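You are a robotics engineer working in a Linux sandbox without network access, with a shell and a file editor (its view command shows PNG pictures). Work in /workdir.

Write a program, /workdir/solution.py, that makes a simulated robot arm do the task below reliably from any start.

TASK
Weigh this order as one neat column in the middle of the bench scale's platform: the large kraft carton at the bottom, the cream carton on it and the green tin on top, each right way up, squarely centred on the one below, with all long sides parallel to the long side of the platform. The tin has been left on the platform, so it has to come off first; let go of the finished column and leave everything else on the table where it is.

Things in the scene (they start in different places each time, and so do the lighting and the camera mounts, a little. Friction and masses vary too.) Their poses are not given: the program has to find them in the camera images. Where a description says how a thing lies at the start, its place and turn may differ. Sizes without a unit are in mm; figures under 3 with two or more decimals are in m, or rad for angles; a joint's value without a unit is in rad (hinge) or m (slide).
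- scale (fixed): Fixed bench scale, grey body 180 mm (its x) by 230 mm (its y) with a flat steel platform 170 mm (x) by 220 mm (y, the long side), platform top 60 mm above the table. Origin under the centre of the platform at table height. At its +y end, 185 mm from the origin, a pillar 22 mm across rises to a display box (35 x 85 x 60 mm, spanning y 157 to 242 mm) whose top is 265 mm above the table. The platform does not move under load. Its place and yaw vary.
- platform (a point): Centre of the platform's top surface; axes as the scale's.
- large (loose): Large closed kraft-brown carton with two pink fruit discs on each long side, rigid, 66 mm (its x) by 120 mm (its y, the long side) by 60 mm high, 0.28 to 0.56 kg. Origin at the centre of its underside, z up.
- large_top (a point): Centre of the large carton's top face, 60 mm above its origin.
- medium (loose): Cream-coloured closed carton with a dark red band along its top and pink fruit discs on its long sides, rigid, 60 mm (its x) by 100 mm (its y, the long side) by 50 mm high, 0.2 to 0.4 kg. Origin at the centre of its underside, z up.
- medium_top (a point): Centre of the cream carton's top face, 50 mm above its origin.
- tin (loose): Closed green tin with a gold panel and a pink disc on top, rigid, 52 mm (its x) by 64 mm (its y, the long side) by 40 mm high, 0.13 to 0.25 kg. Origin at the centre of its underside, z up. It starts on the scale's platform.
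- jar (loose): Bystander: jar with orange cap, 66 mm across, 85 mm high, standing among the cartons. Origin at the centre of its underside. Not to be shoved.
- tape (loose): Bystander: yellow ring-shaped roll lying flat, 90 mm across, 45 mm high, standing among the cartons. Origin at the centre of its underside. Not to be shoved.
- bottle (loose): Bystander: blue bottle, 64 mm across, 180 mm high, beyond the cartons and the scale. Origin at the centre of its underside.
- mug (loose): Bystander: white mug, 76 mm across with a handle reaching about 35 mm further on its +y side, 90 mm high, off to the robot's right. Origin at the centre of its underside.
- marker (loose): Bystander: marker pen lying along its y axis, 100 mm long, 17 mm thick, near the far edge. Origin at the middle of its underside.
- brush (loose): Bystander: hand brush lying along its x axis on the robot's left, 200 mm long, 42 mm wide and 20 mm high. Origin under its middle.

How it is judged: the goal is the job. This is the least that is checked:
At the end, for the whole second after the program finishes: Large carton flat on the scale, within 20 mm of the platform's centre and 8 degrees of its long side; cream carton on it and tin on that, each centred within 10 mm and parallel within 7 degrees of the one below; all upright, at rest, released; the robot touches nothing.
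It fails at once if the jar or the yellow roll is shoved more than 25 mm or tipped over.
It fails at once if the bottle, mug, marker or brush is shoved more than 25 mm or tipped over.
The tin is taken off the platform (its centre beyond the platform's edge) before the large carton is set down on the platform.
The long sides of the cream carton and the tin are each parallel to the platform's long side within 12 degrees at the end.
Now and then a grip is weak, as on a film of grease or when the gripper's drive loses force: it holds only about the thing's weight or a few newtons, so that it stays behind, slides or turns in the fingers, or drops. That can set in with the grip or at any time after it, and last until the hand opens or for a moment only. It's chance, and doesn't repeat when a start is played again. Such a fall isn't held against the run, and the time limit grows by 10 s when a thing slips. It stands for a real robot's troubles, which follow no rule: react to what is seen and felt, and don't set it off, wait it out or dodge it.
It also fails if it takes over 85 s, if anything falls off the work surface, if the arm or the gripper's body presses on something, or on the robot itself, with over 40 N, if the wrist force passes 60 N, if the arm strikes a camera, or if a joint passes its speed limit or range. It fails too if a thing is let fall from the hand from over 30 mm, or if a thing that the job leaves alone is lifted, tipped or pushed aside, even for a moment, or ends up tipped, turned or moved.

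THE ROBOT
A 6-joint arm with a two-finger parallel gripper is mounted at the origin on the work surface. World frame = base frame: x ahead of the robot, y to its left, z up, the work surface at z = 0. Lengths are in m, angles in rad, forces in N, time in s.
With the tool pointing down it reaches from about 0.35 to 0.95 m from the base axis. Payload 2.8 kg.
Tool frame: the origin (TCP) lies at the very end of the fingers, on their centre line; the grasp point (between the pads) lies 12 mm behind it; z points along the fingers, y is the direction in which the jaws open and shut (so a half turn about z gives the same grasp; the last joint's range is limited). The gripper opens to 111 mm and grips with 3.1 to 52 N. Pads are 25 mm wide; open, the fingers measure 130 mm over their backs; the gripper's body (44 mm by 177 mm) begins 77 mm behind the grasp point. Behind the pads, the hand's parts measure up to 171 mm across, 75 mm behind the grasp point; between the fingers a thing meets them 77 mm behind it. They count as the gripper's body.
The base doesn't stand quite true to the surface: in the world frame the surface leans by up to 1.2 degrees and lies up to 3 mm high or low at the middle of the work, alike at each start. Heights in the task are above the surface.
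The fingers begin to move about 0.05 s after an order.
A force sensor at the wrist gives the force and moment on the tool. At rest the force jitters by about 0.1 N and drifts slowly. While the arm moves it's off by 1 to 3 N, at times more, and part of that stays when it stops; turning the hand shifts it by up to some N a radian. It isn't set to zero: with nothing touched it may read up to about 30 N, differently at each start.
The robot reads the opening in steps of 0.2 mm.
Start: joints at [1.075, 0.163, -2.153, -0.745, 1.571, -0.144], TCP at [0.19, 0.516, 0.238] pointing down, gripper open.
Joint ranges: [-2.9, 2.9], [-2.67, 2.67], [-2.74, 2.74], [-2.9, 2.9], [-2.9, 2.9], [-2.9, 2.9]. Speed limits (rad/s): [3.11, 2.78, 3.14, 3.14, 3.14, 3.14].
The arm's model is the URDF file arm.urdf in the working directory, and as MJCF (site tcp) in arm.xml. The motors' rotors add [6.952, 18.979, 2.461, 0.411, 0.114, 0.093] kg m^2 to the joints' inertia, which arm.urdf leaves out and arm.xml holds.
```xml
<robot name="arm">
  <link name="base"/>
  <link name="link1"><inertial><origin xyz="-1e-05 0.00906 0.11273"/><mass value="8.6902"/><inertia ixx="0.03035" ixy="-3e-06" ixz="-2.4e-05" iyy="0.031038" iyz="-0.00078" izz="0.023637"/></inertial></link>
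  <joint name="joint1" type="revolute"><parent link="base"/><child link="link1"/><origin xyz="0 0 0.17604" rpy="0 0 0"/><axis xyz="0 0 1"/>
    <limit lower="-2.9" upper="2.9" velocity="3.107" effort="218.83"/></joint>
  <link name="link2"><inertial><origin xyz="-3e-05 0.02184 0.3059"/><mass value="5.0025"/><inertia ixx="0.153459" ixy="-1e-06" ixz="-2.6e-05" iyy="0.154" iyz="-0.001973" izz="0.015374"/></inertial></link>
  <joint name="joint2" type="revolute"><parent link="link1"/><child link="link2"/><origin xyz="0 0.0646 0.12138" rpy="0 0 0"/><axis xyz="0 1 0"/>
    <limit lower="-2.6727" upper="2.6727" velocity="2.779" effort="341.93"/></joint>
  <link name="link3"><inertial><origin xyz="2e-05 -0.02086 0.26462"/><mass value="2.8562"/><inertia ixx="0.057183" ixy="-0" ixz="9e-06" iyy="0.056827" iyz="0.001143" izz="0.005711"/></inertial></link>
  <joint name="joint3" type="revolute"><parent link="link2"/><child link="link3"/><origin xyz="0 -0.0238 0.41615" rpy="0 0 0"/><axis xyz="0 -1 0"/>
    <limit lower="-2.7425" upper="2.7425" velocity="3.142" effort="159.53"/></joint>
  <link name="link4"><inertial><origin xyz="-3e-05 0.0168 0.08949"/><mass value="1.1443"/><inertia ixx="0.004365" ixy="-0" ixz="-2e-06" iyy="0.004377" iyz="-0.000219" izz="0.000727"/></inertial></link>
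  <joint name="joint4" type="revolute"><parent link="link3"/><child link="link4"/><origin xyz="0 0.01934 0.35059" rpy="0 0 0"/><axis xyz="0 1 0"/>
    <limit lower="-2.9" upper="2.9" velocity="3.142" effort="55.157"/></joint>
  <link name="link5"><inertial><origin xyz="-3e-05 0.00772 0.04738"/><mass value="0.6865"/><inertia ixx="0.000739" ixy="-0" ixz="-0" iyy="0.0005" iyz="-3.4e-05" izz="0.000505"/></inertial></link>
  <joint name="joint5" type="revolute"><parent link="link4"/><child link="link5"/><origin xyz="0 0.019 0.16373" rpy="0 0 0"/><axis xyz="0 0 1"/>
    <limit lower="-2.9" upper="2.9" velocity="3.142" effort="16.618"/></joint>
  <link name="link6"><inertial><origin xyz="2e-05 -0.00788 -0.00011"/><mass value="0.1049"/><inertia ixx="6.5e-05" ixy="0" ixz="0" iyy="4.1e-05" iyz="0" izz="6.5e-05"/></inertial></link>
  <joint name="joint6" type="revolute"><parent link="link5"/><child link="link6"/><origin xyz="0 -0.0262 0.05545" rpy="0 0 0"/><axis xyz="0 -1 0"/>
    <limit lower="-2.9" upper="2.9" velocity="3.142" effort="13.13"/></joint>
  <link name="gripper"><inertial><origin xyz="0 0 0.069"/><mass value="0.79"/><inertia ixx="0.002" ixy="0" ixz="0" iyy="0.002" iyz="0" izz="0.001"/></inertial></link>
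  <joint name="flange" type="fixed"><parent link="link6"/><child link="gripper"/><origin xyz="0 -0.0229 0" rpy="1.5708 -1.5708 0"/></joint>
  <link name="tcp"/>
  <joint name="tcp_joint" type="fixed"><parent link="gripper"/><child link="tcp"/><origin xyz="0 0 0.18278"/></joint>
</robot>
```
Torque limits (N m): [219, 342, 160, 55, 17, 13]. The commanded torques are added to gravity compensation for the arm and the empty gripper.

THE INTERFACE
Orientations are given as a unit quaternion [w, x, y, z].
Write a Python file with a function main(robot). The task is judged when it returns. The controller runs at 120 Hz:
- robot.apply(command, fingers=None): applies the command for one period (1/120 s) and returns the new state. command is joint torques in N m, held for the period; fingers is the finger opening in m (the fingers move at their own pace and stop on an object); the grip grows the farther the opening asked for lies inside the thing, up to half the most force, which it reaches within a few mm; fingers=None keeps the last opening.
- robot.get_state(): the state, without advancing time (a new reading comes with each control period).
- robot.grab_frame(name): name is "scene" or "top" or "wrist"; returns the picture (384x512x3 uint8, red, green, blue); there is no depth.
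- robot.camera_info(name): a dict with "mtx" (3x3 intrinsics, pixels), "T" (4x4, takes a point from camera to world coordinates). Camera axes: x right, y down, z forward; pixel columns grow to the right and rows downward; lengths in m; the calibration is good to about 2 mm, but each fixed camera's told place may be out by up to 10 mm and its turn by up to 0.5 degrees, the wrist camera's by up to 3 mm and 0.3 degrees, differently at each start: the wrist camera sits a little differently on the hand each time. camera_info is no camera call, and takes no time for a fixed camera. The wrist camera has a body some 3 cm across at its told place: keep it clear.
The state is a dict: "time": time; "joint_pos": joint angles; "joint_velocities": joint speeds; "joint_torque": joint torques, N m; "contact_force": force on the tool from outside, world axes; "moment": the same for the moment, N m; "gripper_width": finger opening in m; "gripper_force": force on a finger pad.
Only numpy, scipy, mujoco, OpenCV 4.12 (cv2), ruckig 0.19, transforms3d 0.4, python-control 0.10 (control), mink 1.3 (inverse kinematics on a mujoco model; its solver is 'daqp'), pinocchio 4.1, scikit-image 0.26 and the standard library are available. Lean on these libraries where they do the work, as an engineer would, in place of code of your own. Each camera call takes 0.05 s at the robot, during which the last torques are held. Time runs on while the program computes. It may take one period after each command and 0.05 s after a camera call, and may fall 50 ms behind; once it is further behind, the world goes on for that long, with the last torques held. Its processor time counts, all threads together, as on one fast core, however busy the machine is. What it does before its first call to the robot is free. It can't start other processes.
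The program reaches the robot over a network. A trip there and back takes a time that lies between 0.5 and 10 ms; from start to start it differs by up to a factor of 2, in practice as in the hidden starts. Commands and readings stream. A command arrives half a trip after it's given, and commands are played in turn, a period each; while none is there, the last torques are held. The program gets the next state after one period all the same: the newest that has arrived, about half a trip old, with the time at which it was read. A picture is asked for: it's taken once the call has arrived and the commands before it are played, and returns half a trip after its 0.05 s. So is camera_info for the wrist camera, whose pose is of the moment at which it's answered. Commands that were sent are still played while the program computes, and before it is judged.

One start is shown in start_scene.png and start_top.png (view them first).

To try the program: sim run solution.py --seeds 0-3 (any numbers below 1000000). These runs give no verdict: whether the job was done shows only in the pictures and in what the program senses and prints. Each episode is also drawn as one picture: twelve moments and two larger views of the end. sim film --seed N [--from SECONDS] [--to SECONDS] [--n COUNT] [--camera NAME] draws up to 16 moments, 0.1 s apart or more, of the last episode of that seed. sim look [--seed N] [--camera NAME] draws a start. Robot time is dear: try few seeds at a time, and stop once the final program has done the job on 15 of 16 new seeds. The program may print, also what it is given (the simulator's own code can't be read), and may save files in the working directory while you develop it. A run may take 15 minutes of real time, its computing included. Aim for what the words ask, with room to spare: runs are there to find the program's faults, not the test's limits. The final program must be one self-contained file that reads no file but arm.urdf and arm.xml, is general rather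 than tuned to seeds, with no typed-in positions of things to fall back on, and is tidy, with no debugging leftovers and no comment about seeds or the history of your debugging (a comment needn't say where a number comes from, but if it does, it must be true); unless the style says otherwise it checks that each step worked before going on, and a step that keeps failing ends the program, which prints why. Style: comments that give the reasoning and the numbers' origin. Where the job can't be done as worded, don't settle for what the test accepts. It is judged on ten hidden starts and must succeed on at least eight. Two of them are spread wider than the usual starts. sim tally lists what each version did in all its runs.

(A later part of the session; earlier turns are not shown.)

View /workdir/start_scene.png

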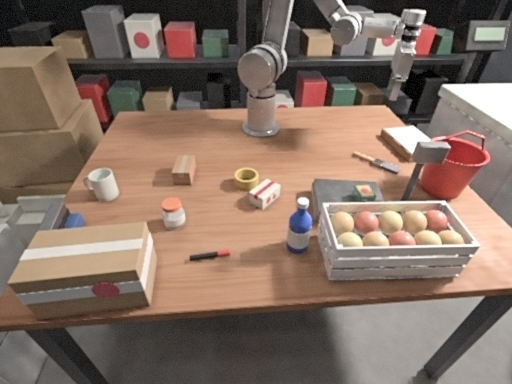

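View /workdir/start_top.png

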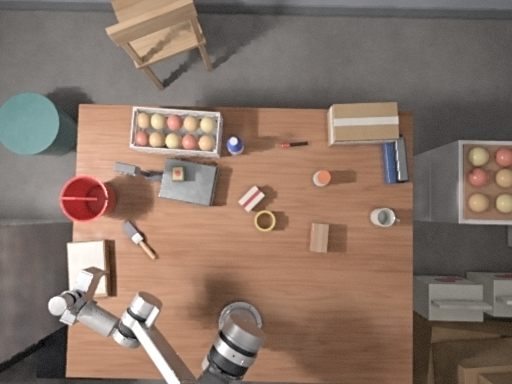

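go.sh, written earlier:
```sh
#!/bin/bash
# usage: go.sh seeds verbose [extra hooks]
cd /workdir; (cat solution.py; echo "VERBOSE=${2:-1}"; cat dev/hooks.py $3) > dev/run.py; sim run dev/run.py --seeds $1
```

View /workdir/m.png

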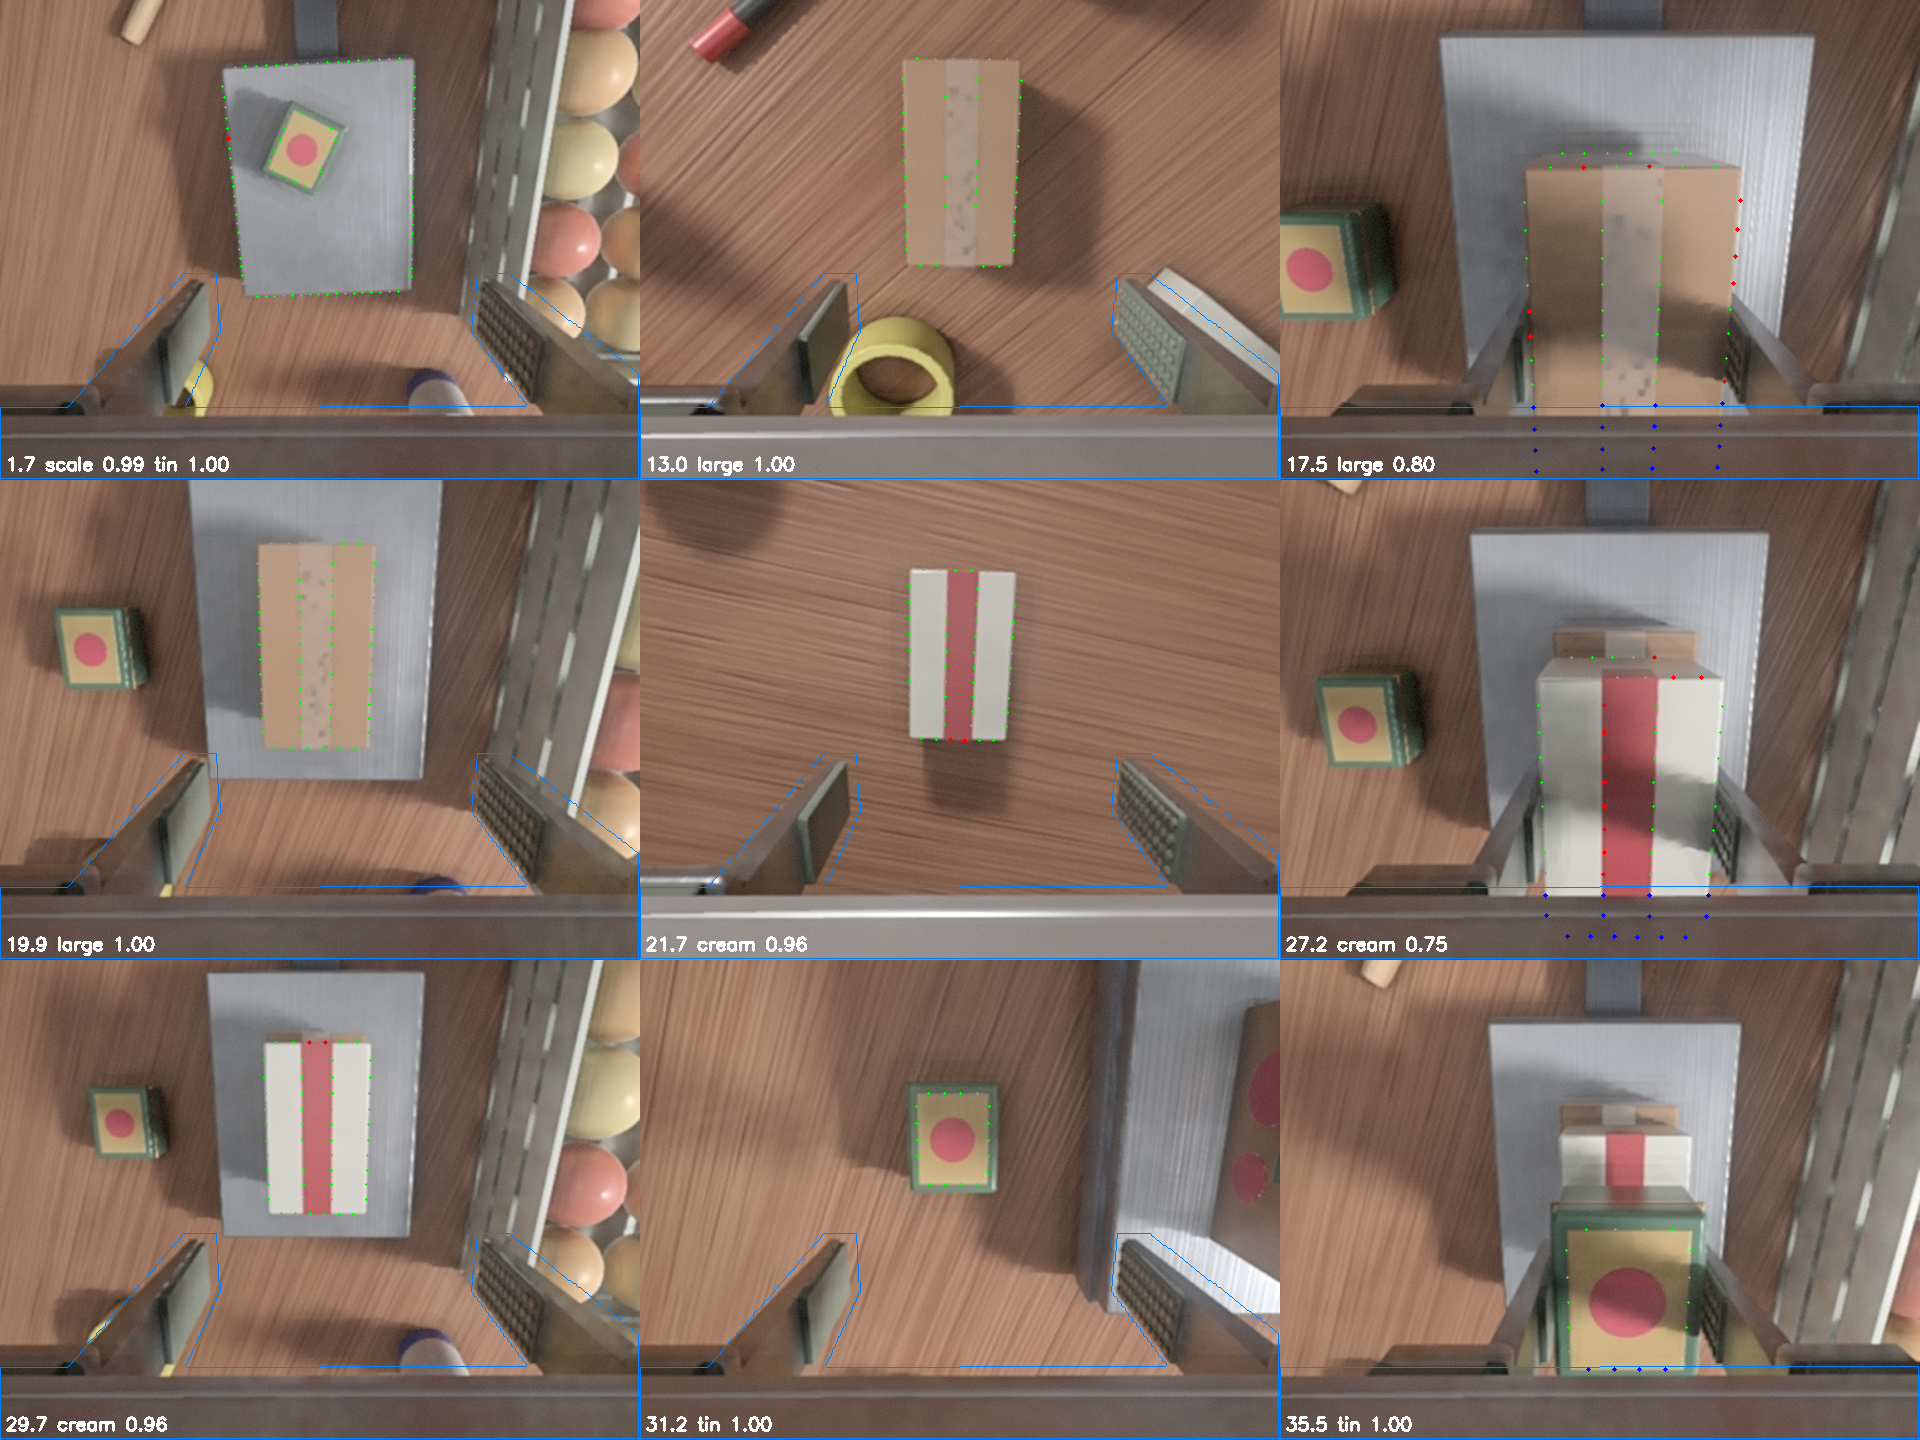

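```bash
cd /workdir; python3 - <<'E'
import sys; sys.path.insert(0,'dev'); from ed import Ed
r=Ed()
r('stripe(0.100, 0.017), solid','stripe(0.100, 0.018), solid')
r('''def stripe(''','''def circle(diameter):
    corners = [(diameter / 2 * np.cos(turn), diameter / 2 * np.sin(turn), 0) for turn in np.arange(12) * np.pi / 6]
    return [(corners[i - 1], corners[i]) for i in range(12)]


def stripe(''')
r('outline(0.0535, 0.0415), depth','outline(0.0535, 0.0415) + circle(0.0257), depth')
r("so only the gold panel's edges are fitted","so only the panel and the disc are fitted")
r('int(np.linalg.norm(end - start) / 0.010) + 1)','max(int(np.linalg.norm(end - start) / 0.010), 1) + 1)')
r('''        return moved(change), np.sum(abs(misses(change)) < 1.0) / seen.sum()''','''        pixels_per_metre = self.focal_length / np.linalg.norm(guess[:3, 3] - self.centre)
        return moved(change), np.sum(abs(misses(change)) < max(1.0, 0.0006 * pixels_per_metre)) / seen.sum()''')
r('''visible edge pieces that lie within a pixel of it.''','''visible edge pieces that lie within a pixel or
        0.6 mm of it.''')
r('''        self.centre = camera_pose[:3, 3]
''','''        self.centre, self.focal_length = camera_pose[:3, 3], intrinsics[0, 0]
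''')
r.save()
E
dev/go.sh 4,22,17
```

```text
seed 4: ran (19.15 s, 0.85 s of it while the program computed)
  peaks (forces smoothed over 0.04 s; joint_speed as a share of its limit): {'wrist_N': 8.2, 'joint_speed': 0.6}
  printed:
       1.7 fit scale sc=0.73 q=0.97 p=[486.9 167.4  50.4] n=[-0.1 -0.1] yaw=71.1 d=[ 2.5 -0.1 -9.6]
       1.7 fit tin sc=0.94 q=1.00 p=[492.8 153.8  95.8] n=[-0.1 -0.1] yaw=155.0 d=[-0.5  1.5 -4.2]
       4.9 fit tin sc=0.00 q=0.96 p=[493.2 153.5 111.5] n=[-3.3  1.5] yaw=154.8 d=[-0.8 -0.2  0.8]
       hold True [-0.5 -0.2 28.7] 3.6 -0.1
       7.3 fit tin sc=0.00 q=1.00 p=[335.4 260.3  67. ] n=[1.3 3.6] yaw=71.0 d=[0.1 0.2 0.4]
       hold True [-0.3 -0.1 29.1] 3.8 -0.1
      8.3 s  tin taken off the platform
       10.5 fit large carton sc=0.83 q=0.95 p=[ 683.5 -205.5   56.9] n=[-0.1 -0.7] yaw=141.4 d=[ 0.2 -1.2 -3.1]
       13.0 fit large carton sc=0.00 q=0.89 p=[ 683.7 -204.9   72.2] n=[-1.9 -0.6] yaw=141.5 d=[ 0.9 -0.4 -0.2]
       hold True [-0.3 -0.3 36. ] 1.9 -179.9
       15.3 fit large carton sc=0.00 q=0.95 p=[488.7 166.7 137.7] n=[ 1.8 -0.8] yaw=-109.0 d=[-1.1  0.1  0.4]
       hold True [ 0.8 -0.4 36.3] 2.0 -180.0
       16.5 touch at [489.1 166.3  81.7] dz=6.3 cmd err [0.9 0.4 0.8]
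       17.7 fit large carton sc=0.91 q=0.97 p=[488.8 166.9 116.9] n=[0.1 0.1] yaw=71.0 d=[-0.2  0.7 -1.1]
     17.7 s  large carton in place, 1.9 mm and 0.0 degrees off
    Stopped: there is no room for the hand at the cream carton
    data/r_2145964_6107.pkl
seed 22: ran (47.57 s, 1.32 s of it while the program computed)
  peaks (forces smoothed over 0.04 s; joint_speed as a share of its limit): {'wrist_N': 7.47, 'joint_speed': 0.6}
  printed:
       1.8 fit scale sc=0.74 q=0.97 p=[560.3 202.9  61.3] n=[-0.  -0.1] yaw=97.1 d=[ 4.8 -0.8  1.3]
       1.8 fit tin sc=0.94 q=1.00 p=[521.  262.4  98.2] n=[ 0. -0.] yaw=-2.1 d=[ 0.7 -0.4 -1.8]
       grip tin room=15 w=0.064 [ 0.521  0.262  0.07  -1.607] {}
       6.0 fit tin sc=0.00 q=1.00 p=[520.2 264.3 114.2] n=[-0.1 -0.2] yaw=-2.0 d=[-0.4  2.   1.2]
       hold True [-2.1 -0.7 29.1] 0.3 90.0
       8.5 fit tin sc=0.00 q=1.00 p=[388.9 189.2  65.1] n=[ 0.4 -0.1] yaw=97.0 d=[ 0.1 -0.1  0.2]
       hold True [-2.  -0.6 29.2] 0.4 89.9
       10.2 touch at [391.3 190.1   9.2] dz=-3.0 cmd err [0.2 0.4 0.5]
     10.2 s  tin taken off the platform
       12.8 fit large carton sc=0.90 q=0.95 p=[ 422.  -293.8   56.4] n=[-0.2  0.1] yaw=88.0 d=[-0.7  0.2 -3.6]
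       15.3 fit large carton sc=0.00 q=0.91 p=[ 422.6 -290.5   72. ] n=[0.9 0.4] yaw=87.9 d=[3.8 0.  0.2]
       hold True [ 3.8 -0.1 36.3] 1.1 -0.0
       19.4 fit large carton sc=0.00 q=0.89 p=[561.3 203.3 147.4] n=[1.1 0.4] yaw=97.0 d=[ 0.  -0.  -0.1]
       hold True [ 3.8 -0.1 36.2] 1.2 -0.1
       21.1 touch at [562.5 199.7  83.9] dz=-2.1 cmd err [0.8 0.2 0.8]
       22.2 fit large carton sc=0.96 q=0.98 p=[562.8 199.3 119.3] n=[-0.6 -0. ] yaw=97.3 d=[-2.2 -0.5 -0.9]
     22.2 s  large carton out of place, 4.7 mm and 0.2 degrees off
       24.8 fit large carton sc=0.00 q=0.95 p=[563.1 198.9 134.4] n=[ 0.5 -0.5] yaw=97.1 d=[-0.5 -0.6  0.3]
       hold True [-0.4 -0.1 36.3] 0.7 -0.2
       25.5 fit large carton sc=0.00 q=0.95 p=[561.  202.3 147.4] n=[ 1.  -0.5] yaw=97.1 d=[ 0.  -0.   0.2]
       hold True [-0.3 -0.1 36.4] 1.1 -0.2
       27.2 touch at [561.8 202.8  83.4] dz=-2.6 cmd err [0.7 0.1 0.7]
       28.3 fit large carton sc=0.99 q=1.00 p=[561.9 203.1 119.1] n=[-0.6  0.1] yaw=97.4 d=[ 0.6 -0.1 -0.7]
     28.3 s  large carton in place, 2.3 mm and 0.2 degrees off
       29.8 fit cream carton sc=0.95 q=0.75 p=[ 553.3 -143.1   51. ] n=[-0.1  0. ] yaw=171.0 d=[-1.  -0.2  1. ]
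       29.8 fit cream carton sc=0.95 q=0.75 p=[ 553.2 -143.1   51.1] n=[-0.6  0.1] yaw=171.0 d=[-0.9 -0.2  1.1]
       32.3 fit cream carton sc=0.00 q=0.93 p=[ 552.8 -143.8   63.1] n=[-1.5 -0.5] yaw=171.2 d=[ 1.   0.7 -3.3]
       hold True [-0.8 -0.5 28.8] 1.5 -179.7
       34.5 fit cream carton sc=0.00 q=0.95 p=[562.5 202.8 193.3] n=[ 0.9 -0.4] yaw=-83.0 d=[-0.8  0.  -2.9]
       hold True [ 0.  -0.5 26. ] 1.0 -179.8
       36.1 touch at [562.7 202.8 143.2] dz=-0.7 cmd err [0.6 0.1 0.6]
       37.3 fit cream carton sc=1.00 q=0.83 p=[562.7 203.7 170.1] n=[-0.2  0.1] yaw=97.1 d=[0.8 0.4 0.9]
       37.3 fit cream carton sc=1.00 q=0.79 p=[562.5 203.7 170.1] n=[-1.7  0.2] yaw=97.1 d=[0.8 0.5 0.9]
     37.3 s  cream carton in place, 1.1 mm and 0.0 degrees off
       38.8 fit tin sc=0.90 q=1.00 p=[391.4 189.2  37.3] n=[ 0.  -0.1] yaw=97.2 d=[-0.1  0.  -1.2]
       41.4 fit tin sc=0.00 q=1.00 p=[392.2 188.   53.5] n=[-0.3  2.3] yaw=97.1 d=[-1.4 -0.1  0.9]
       hold True [-1.4 -0.3 29. ] 2.4 -0.1
       43.4 fit tin sc=0.00 q=1.00 p=[562.4 205.5 236.7] n=[-0.2  2.5] yaw=97.1 d=[-0.   0.  -0.1]
       hold True [-1.4 -0.3 28.9] 2.5 -0.1
       45.1 touch at [562.3 206.9 180.5] dz=-2.2 cmd err [0.3 0.2 0.5]
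       46.2 fit tin sc=0.94 q=1.00 p=[562.5 207.  209. ] n=[ 0.1 -0.1] yaw=97.2 d=[-0.5  0.3 -0.3]
     46.2 s  tin in place, 3.4 mm and 0.1 degrees off
     46.2 s  the column is finished
    data/r_2146198_6103.pkl
seed 17: ran (9.19 s, 0.49 s of it while the program computed)
  peaks (forces smoothed over 0.04 s; joint_speed as a share of its limit): {'wrist_N': 5.65, 'joint_speed': 0.48}
  printed:
       1.8 fit scale sc=0.79 q=0.81 p=[598.6 200.3  59.7] n=[-0.1 -0.1] yaw=83.8 d=[ 1.2  0.5 -0.3]
       1.8 fit tin sc=0.98 q=1.00 p=[568.4 222.7 101.9] n=[ 0. -0.] yaw=72.1 d=[0.3 0.3 1.9]
       4.5 fit tin sc=0.00 q=1.00 p=[567.3 221.4 117.1] n=[0.8 2.5] yaw=71.9 d=[-1.2  0.2  0.6]
       hold True [-1.3  0.5 28.4] 2.6 -0.2
       6.4 fit tin sc=0.00 q=1.00 p=[427.9 229.6  66.3] n=[0.4 2.5] yaw=83.6 d=[0.1 0.  0.2]
       hold True [-1.2  0.5 28.6] 2.5 -0.3
       7.9 touch at [429.  230.9  13.1] dz=0.7 cmd err [0.2 0.1 0.4]
      7.9 s  tin taken off the platform
    Stopped: there is no room for the hand at the large carton
    data/r_2145864_6106.pkl
seed 4 drawn, picture: /workdir/pics/film_6_4.png
seed 17 drawn, picture: /workdir/pics/film_6_17.png
seed 22 drawn, picture: /workdir/pics/film_6_22.png
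3 run
```

```bash
cd /workdir; python3 dev/show.py data/r_2146198_6103.pkl 0 44; cat > dev/topmap.py <<'E'
import sys,pickle,cv2,numpy as np
sys.path.insert(0,'.'); import solution as S
o=[]
for f in sys.argv[1:]:
    V,L=pickle.load(open(f,'rb')); r=V[0]; v=S.View(r['im'],r['K'],r['T'],r['g']); tb=S.Table(v)
    print({t.name:np.r_[p[:2,3]*1000,np.degrees(S.yaw_of(p))].round().tolist() for t,p in tb.poses.items()})
    im=v.rectify(r['im'],S.MAP_CORNER,S.MAP_SHAPE,S.CELL,0.05).copy(); H=tb.heights()
    for lv,c in ((0.01,(0,255,0)),(0.13,(0,0,255))):
        cs,_=cv2.findContours((H>lv).astype(np.uint8),cv2.RETR_LIST,cv2.CHAIN_APPROX_NONE); cv2.drawContours(im,cs,-1,c)
    o.append(cv2.resize(im[::-1,::-1,::-1],None,fx=1.9,fy=1.9))
cv2.imwrite('p.png',np.hstack(o))
E
python3 dev/topmap.py data/r_2145964_6107.pkl data/r_2145864_6106.pkl
```

View /workdir/m.png

View /workdir/p.png

```text
{'scale': [480.0, 168.0, 72.0], 'large carton': [672.0, -204.0, 138.0], 'cream carton': [652.0, -12.0, 96.0], 'tin': [488.0, 156.0, 150.0], 'jar': [464.0, -244.0, 0.0], 'roll': [480.0, -64.0, 0.0], 'bottle': [756.0, 16.0, 0.0]}
{'scale': [584.0, 208.0, 84.0], 'large carton': [616.0, 464.0, 96.0], 'cream carton': [396.0, -100.0, 54.0], 'tin': [556.0, 232.0, 168.0], 'jar': [536.0, -296.0, 0.0], 'roll': [628.0, -68.0, 0.0], 'bottle': [692.0, 16.0, 0.0]}
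```

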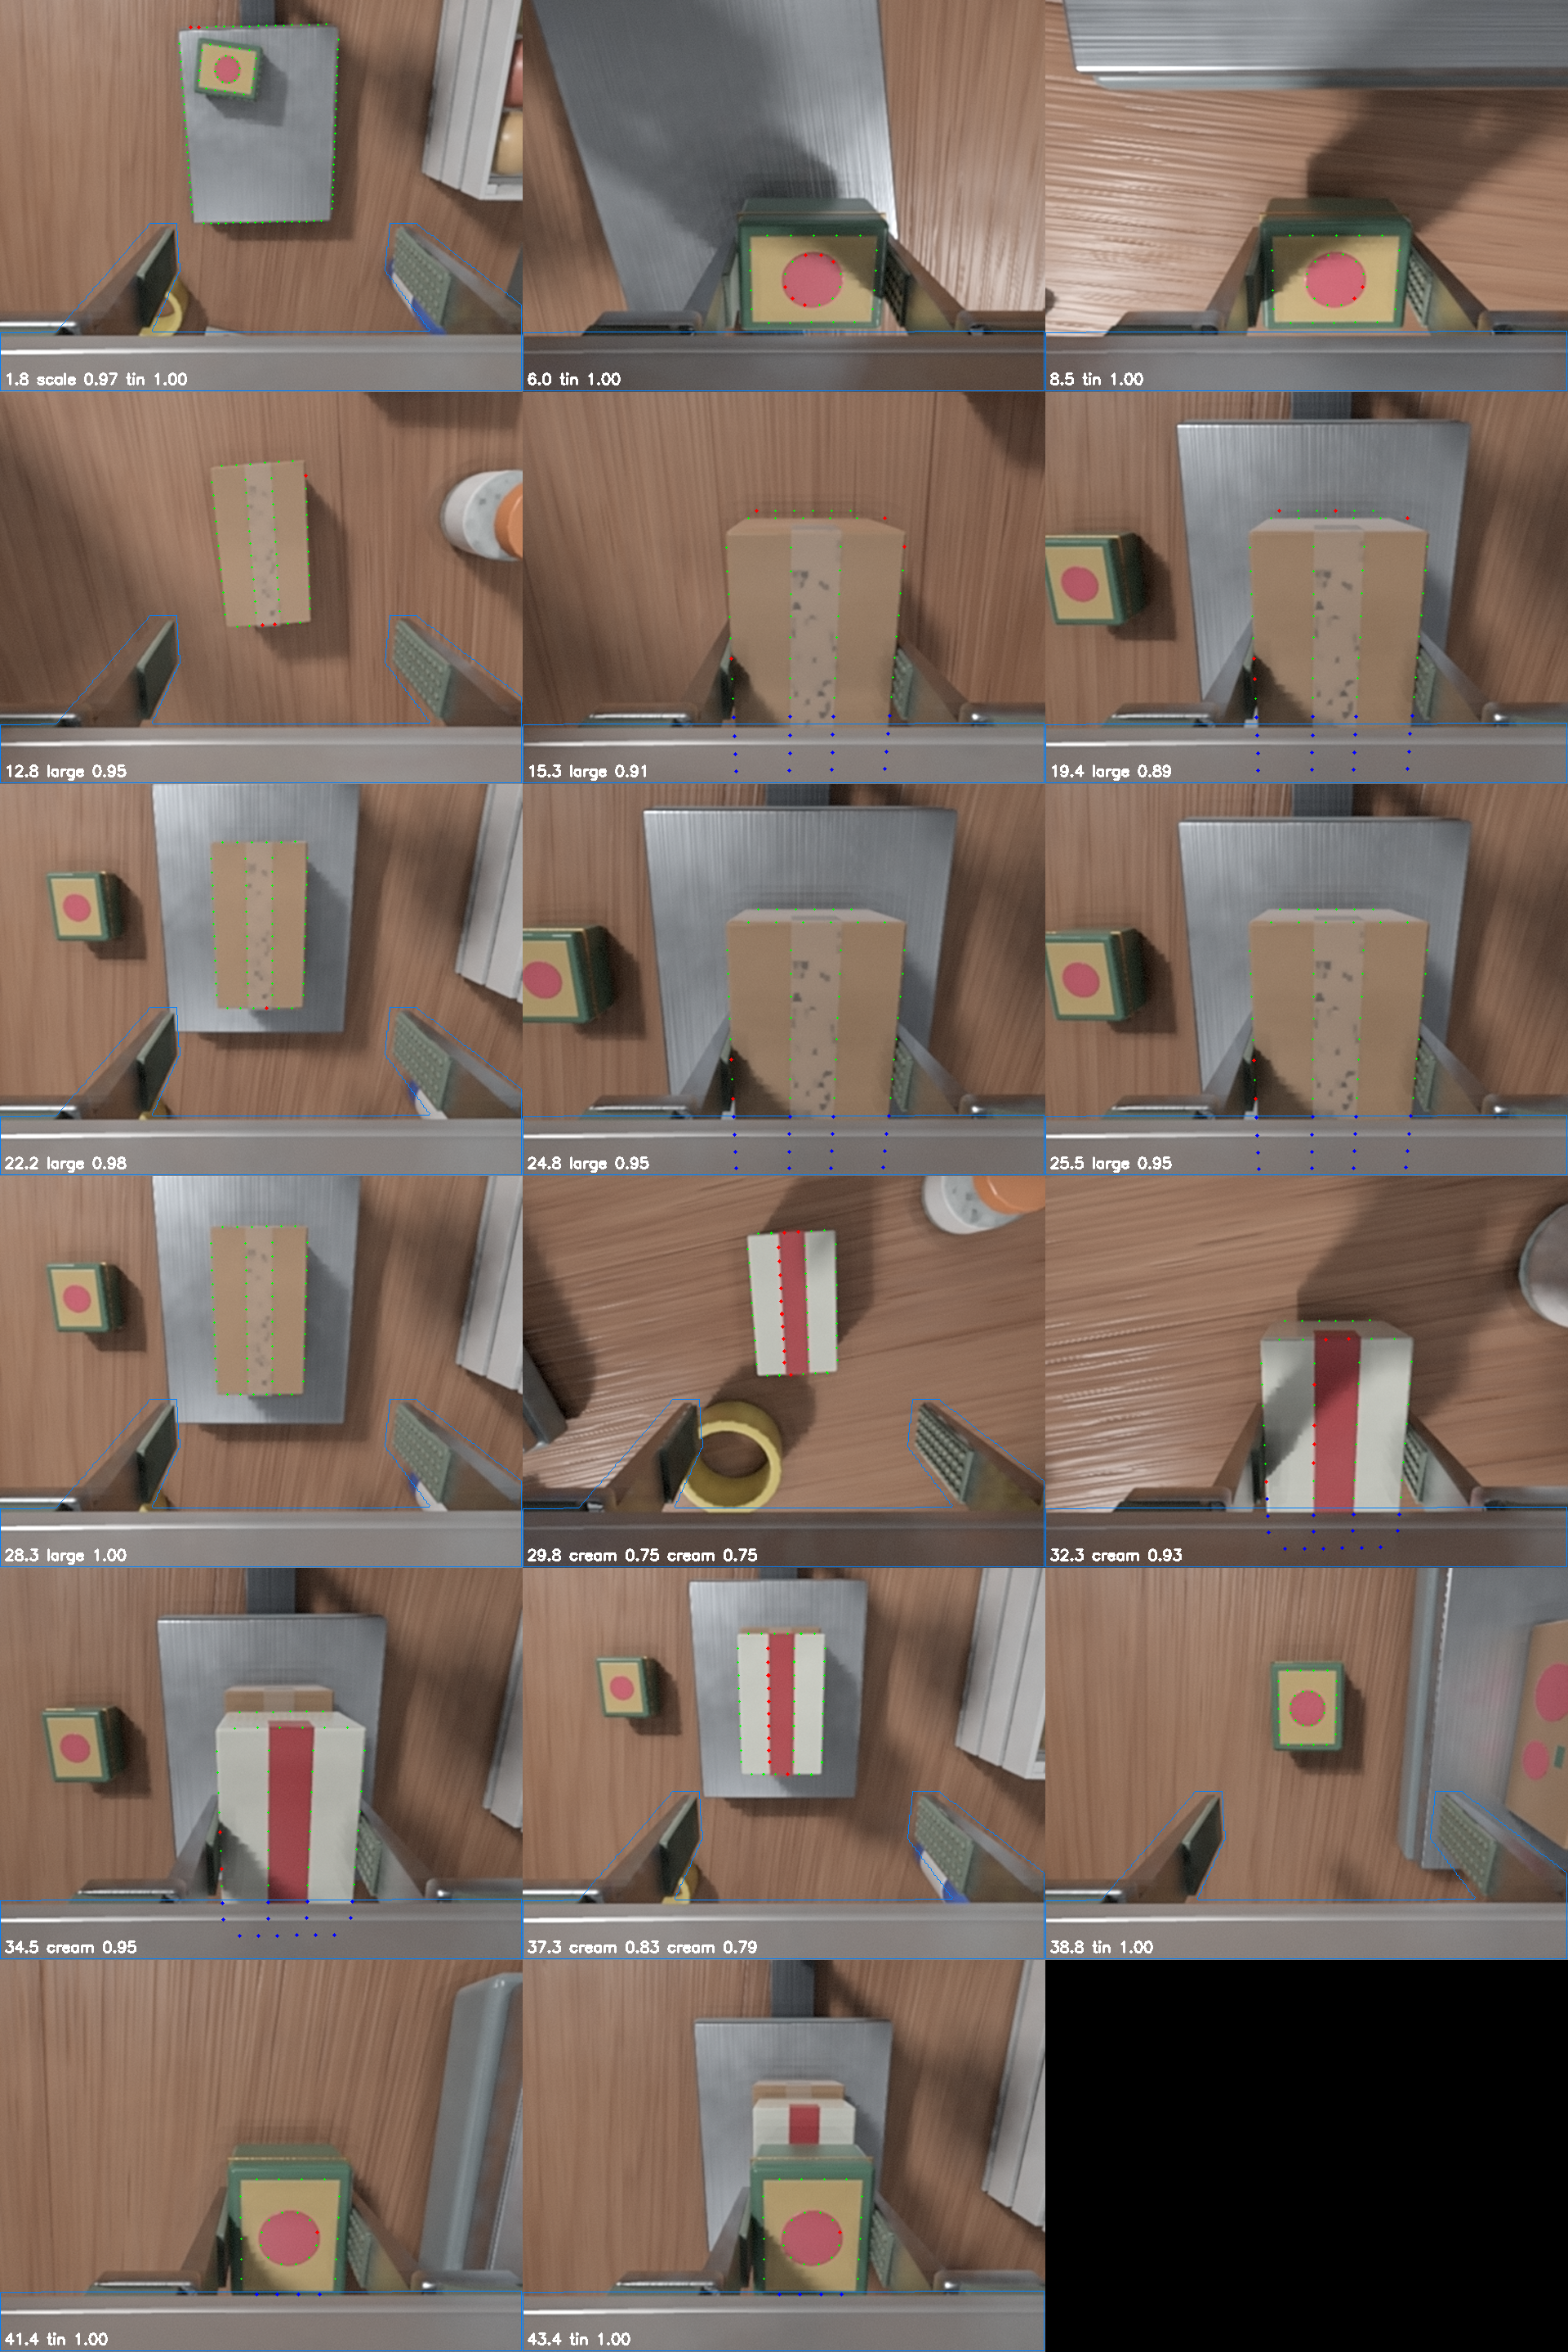

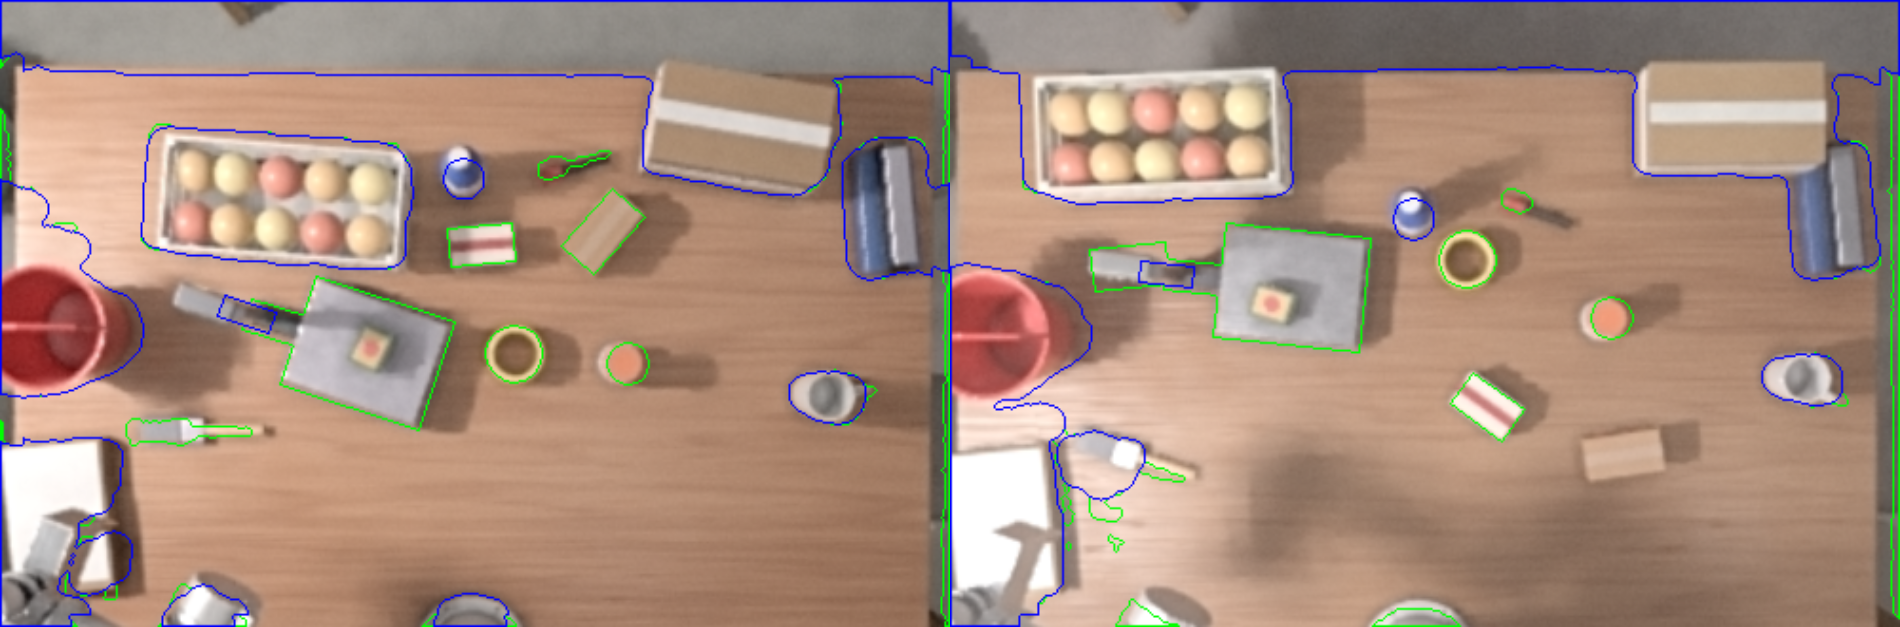

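```bash
cd /workdir; python3 - <<'E'
import sys; sys.path.insert(0,'dev'); from ed import Ed
r=Ed()
r('stripe(0.100, 0.018), solid','stripe(0.100, 0.0175), solid')
r('3.0, 0.16, 0.50)','3.0, 0.21, 0.50)')
r('''        pixels_per_metre = self.focal_length / np.linalg.norm(guess[:3, 3] - self.centre)
        return moved(change), np.sum(abs(misses(change)) < max(1.0, 0.0006 * pixels_per_metre)) / seen.sum()''',
'''        pixels_per_metre = self.focal_length / np.linalg.norm(guess[:3, 3] - self.centre)
        agree = np.zeros(len(pieces), bool)
        agree[found] = abs(misses(change)) < max(1.3, 0.0006 * pixels_per_metre)
        # The few crosswise pieces alone fix the place along the long side, so they count as much.
        run = abs(pieces[:, 1] - pieces[:, 0])
        groups = [seen & (run[:, 0] > run[:, 1]), seen & (run[:, 0] <= run[:, 1])]
        return moved(change), np.mean([agree[group].sum() / max(group.sum(), 1) for group in groups])''')
r('''lie within a pixel or
        0.6 mm of it.''','''agree with it, to 1.3 pixels
        (colour is coarser than brightness in these pictures) or 0.6 mm.''')
r.span('class Table:','    def correct_top_camera','''class Table:
    """Where everything is: poses of the known things and a height map of the rest."""

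    def __init__(self, view):
        self.poses = {}
        self.top_error = np.zeros(2)
        dark = view.value < 0.6 * cv2.medianBlur(view.value.clip(0, 255).astype(np.uint8), 21)
        bare = view.colour("wood") * ~dark * (view.colour("kraft") < 0.75)
        other = view.rectify(bare, MAP_CORNER, MAP_SHAPE, CELL, 0.0) < 0.5
        # What is found is left out of later searches, and the faint kraft carton comes last.
        for thing in (SCALE, TIN, CREAM, *ROUND_THINGS, LARGE):
            pose = self.search(view, thing)
            if pose is None and thing in ROUND_THINGS:
                continue  # it is then avoided as clutter
            if pose is None:
                raise Failure(f"the top camera does not show the {thing.name}")
            self.poses[thing] = pose
            for points in solids(thing, pose):
                # What the piece hides: its shadow on the table as cast from the camera.
                shadow = view.centre + (points - view.centre) * view.centre[2] / (view.centre[2] - points[:, 2:])
                other &= cv2.dilate(footprint(shadow), brush(0.012)) == 0
            for known in self.poses if thing is not SCALE else ():
                for points in solids(known, self.poses[known]):
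                    view.ignore(points)
        self.clutter = self.clutter_heights(other, view.centre)

    def search(self, view, thing):
        """Find a thing anywhere in the top picture (the tin at first only on the platform)."""
        centre, reach, z = WORK_CENTRE, WORK_REACH, thing.size[2]
        if thing is TIN and TIN not in self.poses:
            centre, reach, z = self.poses[SCALE][:2, 3], 0.14, z + SCALE.size[2]
        pose, score = view.match(thing, centre, reach, BOTTLE_SHOULDER if thing is BOTTLE else z,
                                 0.008 if thing is SCALE else 0.004)
        pose[:3, 3] = *(pose[:2, 3] + self.top_error), z
        return pose if score > 0.2 else None

    @staticmethod
    def clutter_heights(mask, camera):
        mask = cv2.morphologyEx(mask.astype(np.uint8), cv2.MORPH_OPEN, brush(0.003))
        large = cv2.morphologyEx(cv2.morphologyEx(mask, cv2.MORPH_CLOSE, brush(0.009)),
                                 cv2.MORPH_OPEN, brush(0.030))
        # A tall thing's top is seen further from the camera than it stands: draw it back.
        nadir = (camera[:2] - MAP_CORNER)[::-1] / CELL
        shrink = cv2.getRotationMatrix2D(tuple(nadir), 0, 1 - CLUTTER_HEIGHT / 2 / camera[2])
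        large |= cv2.warpAffine(large, shrink, MAP_SHAPE[::-1])
        return np.maximum(mask * FLAT_HEIGHT, large * CLUTTER_HEIGHT).astype(np.float32)

''')
r('''            pose[:2, 3] += self.table.top_error
''','')
r.save()
E
python3 dev/test_top.py | awk '{print $1,$2,$3,$4,$5,$6,$7,$8}'; python3 dev/topmap.py data/r_2145964_6107.pkl data/r_2145864_6106.pkl
python3 - <<'E'
import cv2,numpy as np,pickle
im=cv2.imread('/workdir/start_scene.png'); sh,L=pickle.load(open('/workdir/data/p1_0_780.pkl','rb'))
cv2.imwrite('/workdir/p.png',np.hstack([cv2.resize(im[180:280,260:360],None,fx=7,fy=7,interpolation=cv2.INTER_CUBIC),cv2.resize(sh[5]['im'][30:170,0:170,::-1],None,fx=5,fy=5,interpolation=cv2.INTER_CUBIC)]))
import sys; sys.path.insert(0,'/workdir'); import solution as S
def tri(obs):
    A=0;b=0
    for i,u,v in obs:
        s=sh[i]; r=s['T'][:3,:3]@np.linalg.solve(s['K'],[u,v,1]); r/=np.linalg.norm(r); P=np.eye(3)-np.outer(r,r); A=A+P; b=b+P@s['T'][:3,3]
    return np.linalg.solve(A,b)
print('cap',tri([(2,717/1.7,3/1.7),(5,(945-870)/1.7,(808-653)/1.7)]))
s=sh[0]; tb=S.Table(S.View(s['im'],s['K'],s['T'],S.white_balance(s['im']))); print({t.name:p[:3,3].round(3) for t,p in tb.poses.items()})
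E
```

View /workdir/p.png

```text
pics/look_1.png 0.86/0.27 0.67/0.00 0.89/0.34 0.66/0.47 0.81/0.36 0.53/0.00 0.90/0.33
pics/look_2.png 0.86/0.32 0.69/0.00 0.90/0.46 0.72/0.38 0.92/0.15 0.62/0.00 0.61/0.47
pics/look_3.png 0.85/0.27 0.58/0.00 0.89/0.31 0.84/0.35 0.84/0.23 0.44/0.00 0.58/0.31
pics/look_4.png 0.83/0.31 0.65/0.05 0.88/0.39 0.86/0.43 0.95/0.33 0.55/0.00 0.73/0.38
pics/look_5.png 0.82/0.28 0.64/0.02 0.94/0.45 0.82/0.37 0.95/0.26 0.59/0.02 0.60/0.29
pics/look_6.png 0.83/0.29 0.61/0.01 0.86/0.46 0.70/0.41 0.96/0.26 0.49/0.00 0.49/0.38
looks/top_7.png 0.83/0.27 0.59/0.00 0.90/0.38 0.86/0.41 0.86/0.23 0.59/0.00 0.66/0.36
looks/top_8.png 0.84/0.23 0.64/0.00 0.89/0.32 0.79/0.43 0.73/0.26 0.47/0.00 0.67/0.32
looks/top_9.png 0.85/0.25 0.65/0.00 0.91/0.42 0.79/0.33 0.89/0.28 0.51/0.00 0.62/0.32
looks/top_10.png 0.84/0.29 0.62/0.00 0.84/0.39 0.69/0.37 0.82/0.24 0.48/0.00 0.78/0.36
looks/top_11.png 0.87/0.30 0.70/0.00 0.90/0.45 0.54/0.32 0.54/0.25 0.68/0.02 0.70/0.34
looks/top_12.png 0.88/0.30 0.74/0.00 0.92/0.49 0.65/0.27 0.72/0.39 0.56/0.00 0.82/0.39
looks/top_13.png 0.86/0.28 0.62/0.00 0.87/0.39 0.80/0.39 0.94/0.30 0.47/0.00 0.75/0.29
looks/top_14.png 0.83/0.27 0.63/0.00 0.92/0.45 0.62/0.48 0.92/0.23 0.61/0.01 0.68/0.35
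looks/top_15.png 0.83/0.31 0.61/0.00 0.89/0.36 0.61/0.30 0.91/0.31 0.52/0.00 0.74/0.39
looks/top_16.png 0.86/0.31 0.74/0.06 0.86/0.48 0.59/0.36 0.78/0.30 0.53/0.01 0.84/0.28
looks/top_17.png 0.81/0.30 0.50/0.00 0.83/0.24 0.83/0.43 0.94/0.36 0.38/0.00 0.42/0.24
looks/top_18.png 0.81/0.30 0.67/0.00 0.89/0.43 0.71/0.30 0.84/0.34 0.68/0.02 0.60/0.32
looks/top_19.png 0.85/0.38 0.61/0.06 0.90/0.41 0.73/0.36 0.84/0.28 0.47/0.00 0.72/0.39
looks/top_20.png 0.88/0.34 0.65/0.30 0.89/0.37 0.56/0.45 0.90/0.35 0.50/0.00 0.80/0.31
looks/top_21.png 0.86/0.26 0.59/0.00 0.90/0.33 0.80/0.38 0.85/0.38 0.33/0.00 0.70/0.30
looks/top_22.png 0.84/0.28 0.63/0.00 0.90/0.35 0.42/0.30 0.95/0.41 0.64/0.00 0.75/0.36
looks/top_23.png 0.85/0.39 0.59/0.00 0.89/0.38 0.77/0.38 0.91/0.23 0.53/0.00 0.57/0.29
looks/top_24.png 0.88/0.33 0.65/0.00 0.89/0.46 0.77/0.45 0.93/0.19 0.57/0.00 0.62/0.42
looks/top_25.png 0.82/0.30 0.61/0.00 0.88/0.33 0.84/0.38 0.70/0.31 0.28/0.00 0.58/0.26
looks/top_26.png 0.84/0.37 0.64/0.00 0.92/0.42 0.72/0.41 0.81/0.25 0.43/0.00 0.45/0.30
looks/top_27.png 0.84/0.25 0.68/0.05 0.91/0.44 0.84/0.41 0.79/0.30 0.58/0.00 0.83/0.32
looks/top_28.png 0.88/0.33 0.66/0.00 0.87/0.45 0.71/0.54 0.75/0.21 0.53/0.00 0.71/0.33
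looks/top_29.png 0.87/0.32 0.64/0.00 0.94/0.43 0.80/0.52 0.87/0.24 0.63/0.02 0.60/0.37
looks/top_30.png 0.86/0.29 0.70/0.00 0.93/0.47 0.66/0.26 0.89/0.32 0.54/0.00 0.85/0.30
{'scale': [480.0, 168.0, 72.0], 'tin': [488.0, 156.0, 150.0], 'cream carton': [652.0, -12.0, 96.0], 'jar': [464.0, -244.0, 0.0], 'roll': [480.0, -64.0, 0.0], 'bottle': [756.0, 16.0, 0.0], 'large carton': [672.0, -204.0, 138.0]}
{'scale': [584.0, 208.0, 84.0], 'tin': [556.0, 232.0, 168.0], 'cream carton': [396.0, -100.0, 54.0], 'jar': [536.0, -296.0, 0.0], 'roll': [628.0, -68.0, 0.0], 'bottle': [692.0, 16.0, 0.0], 'large carton': [320.0, -316.0, 102.0]}
cap [0.73342946 0.08515592 0.18013212]
{'scale': array([0.584, 0.208, 0.06 ]), 'tin': array([0.628, 0.224, 0.1  ]), 'cream carton': array([ 0.604, -0.36 ,  0.05 ]), 'jar': array([ 0.424, -0.024,  0.085]), 'roll': array([ 0.672, -0.072,  0.045]), 'bottle': array([0.736, 0.084, 0.18 ]), 'large carton': array([ 0.428, -0.336,  0.06 ])}
```

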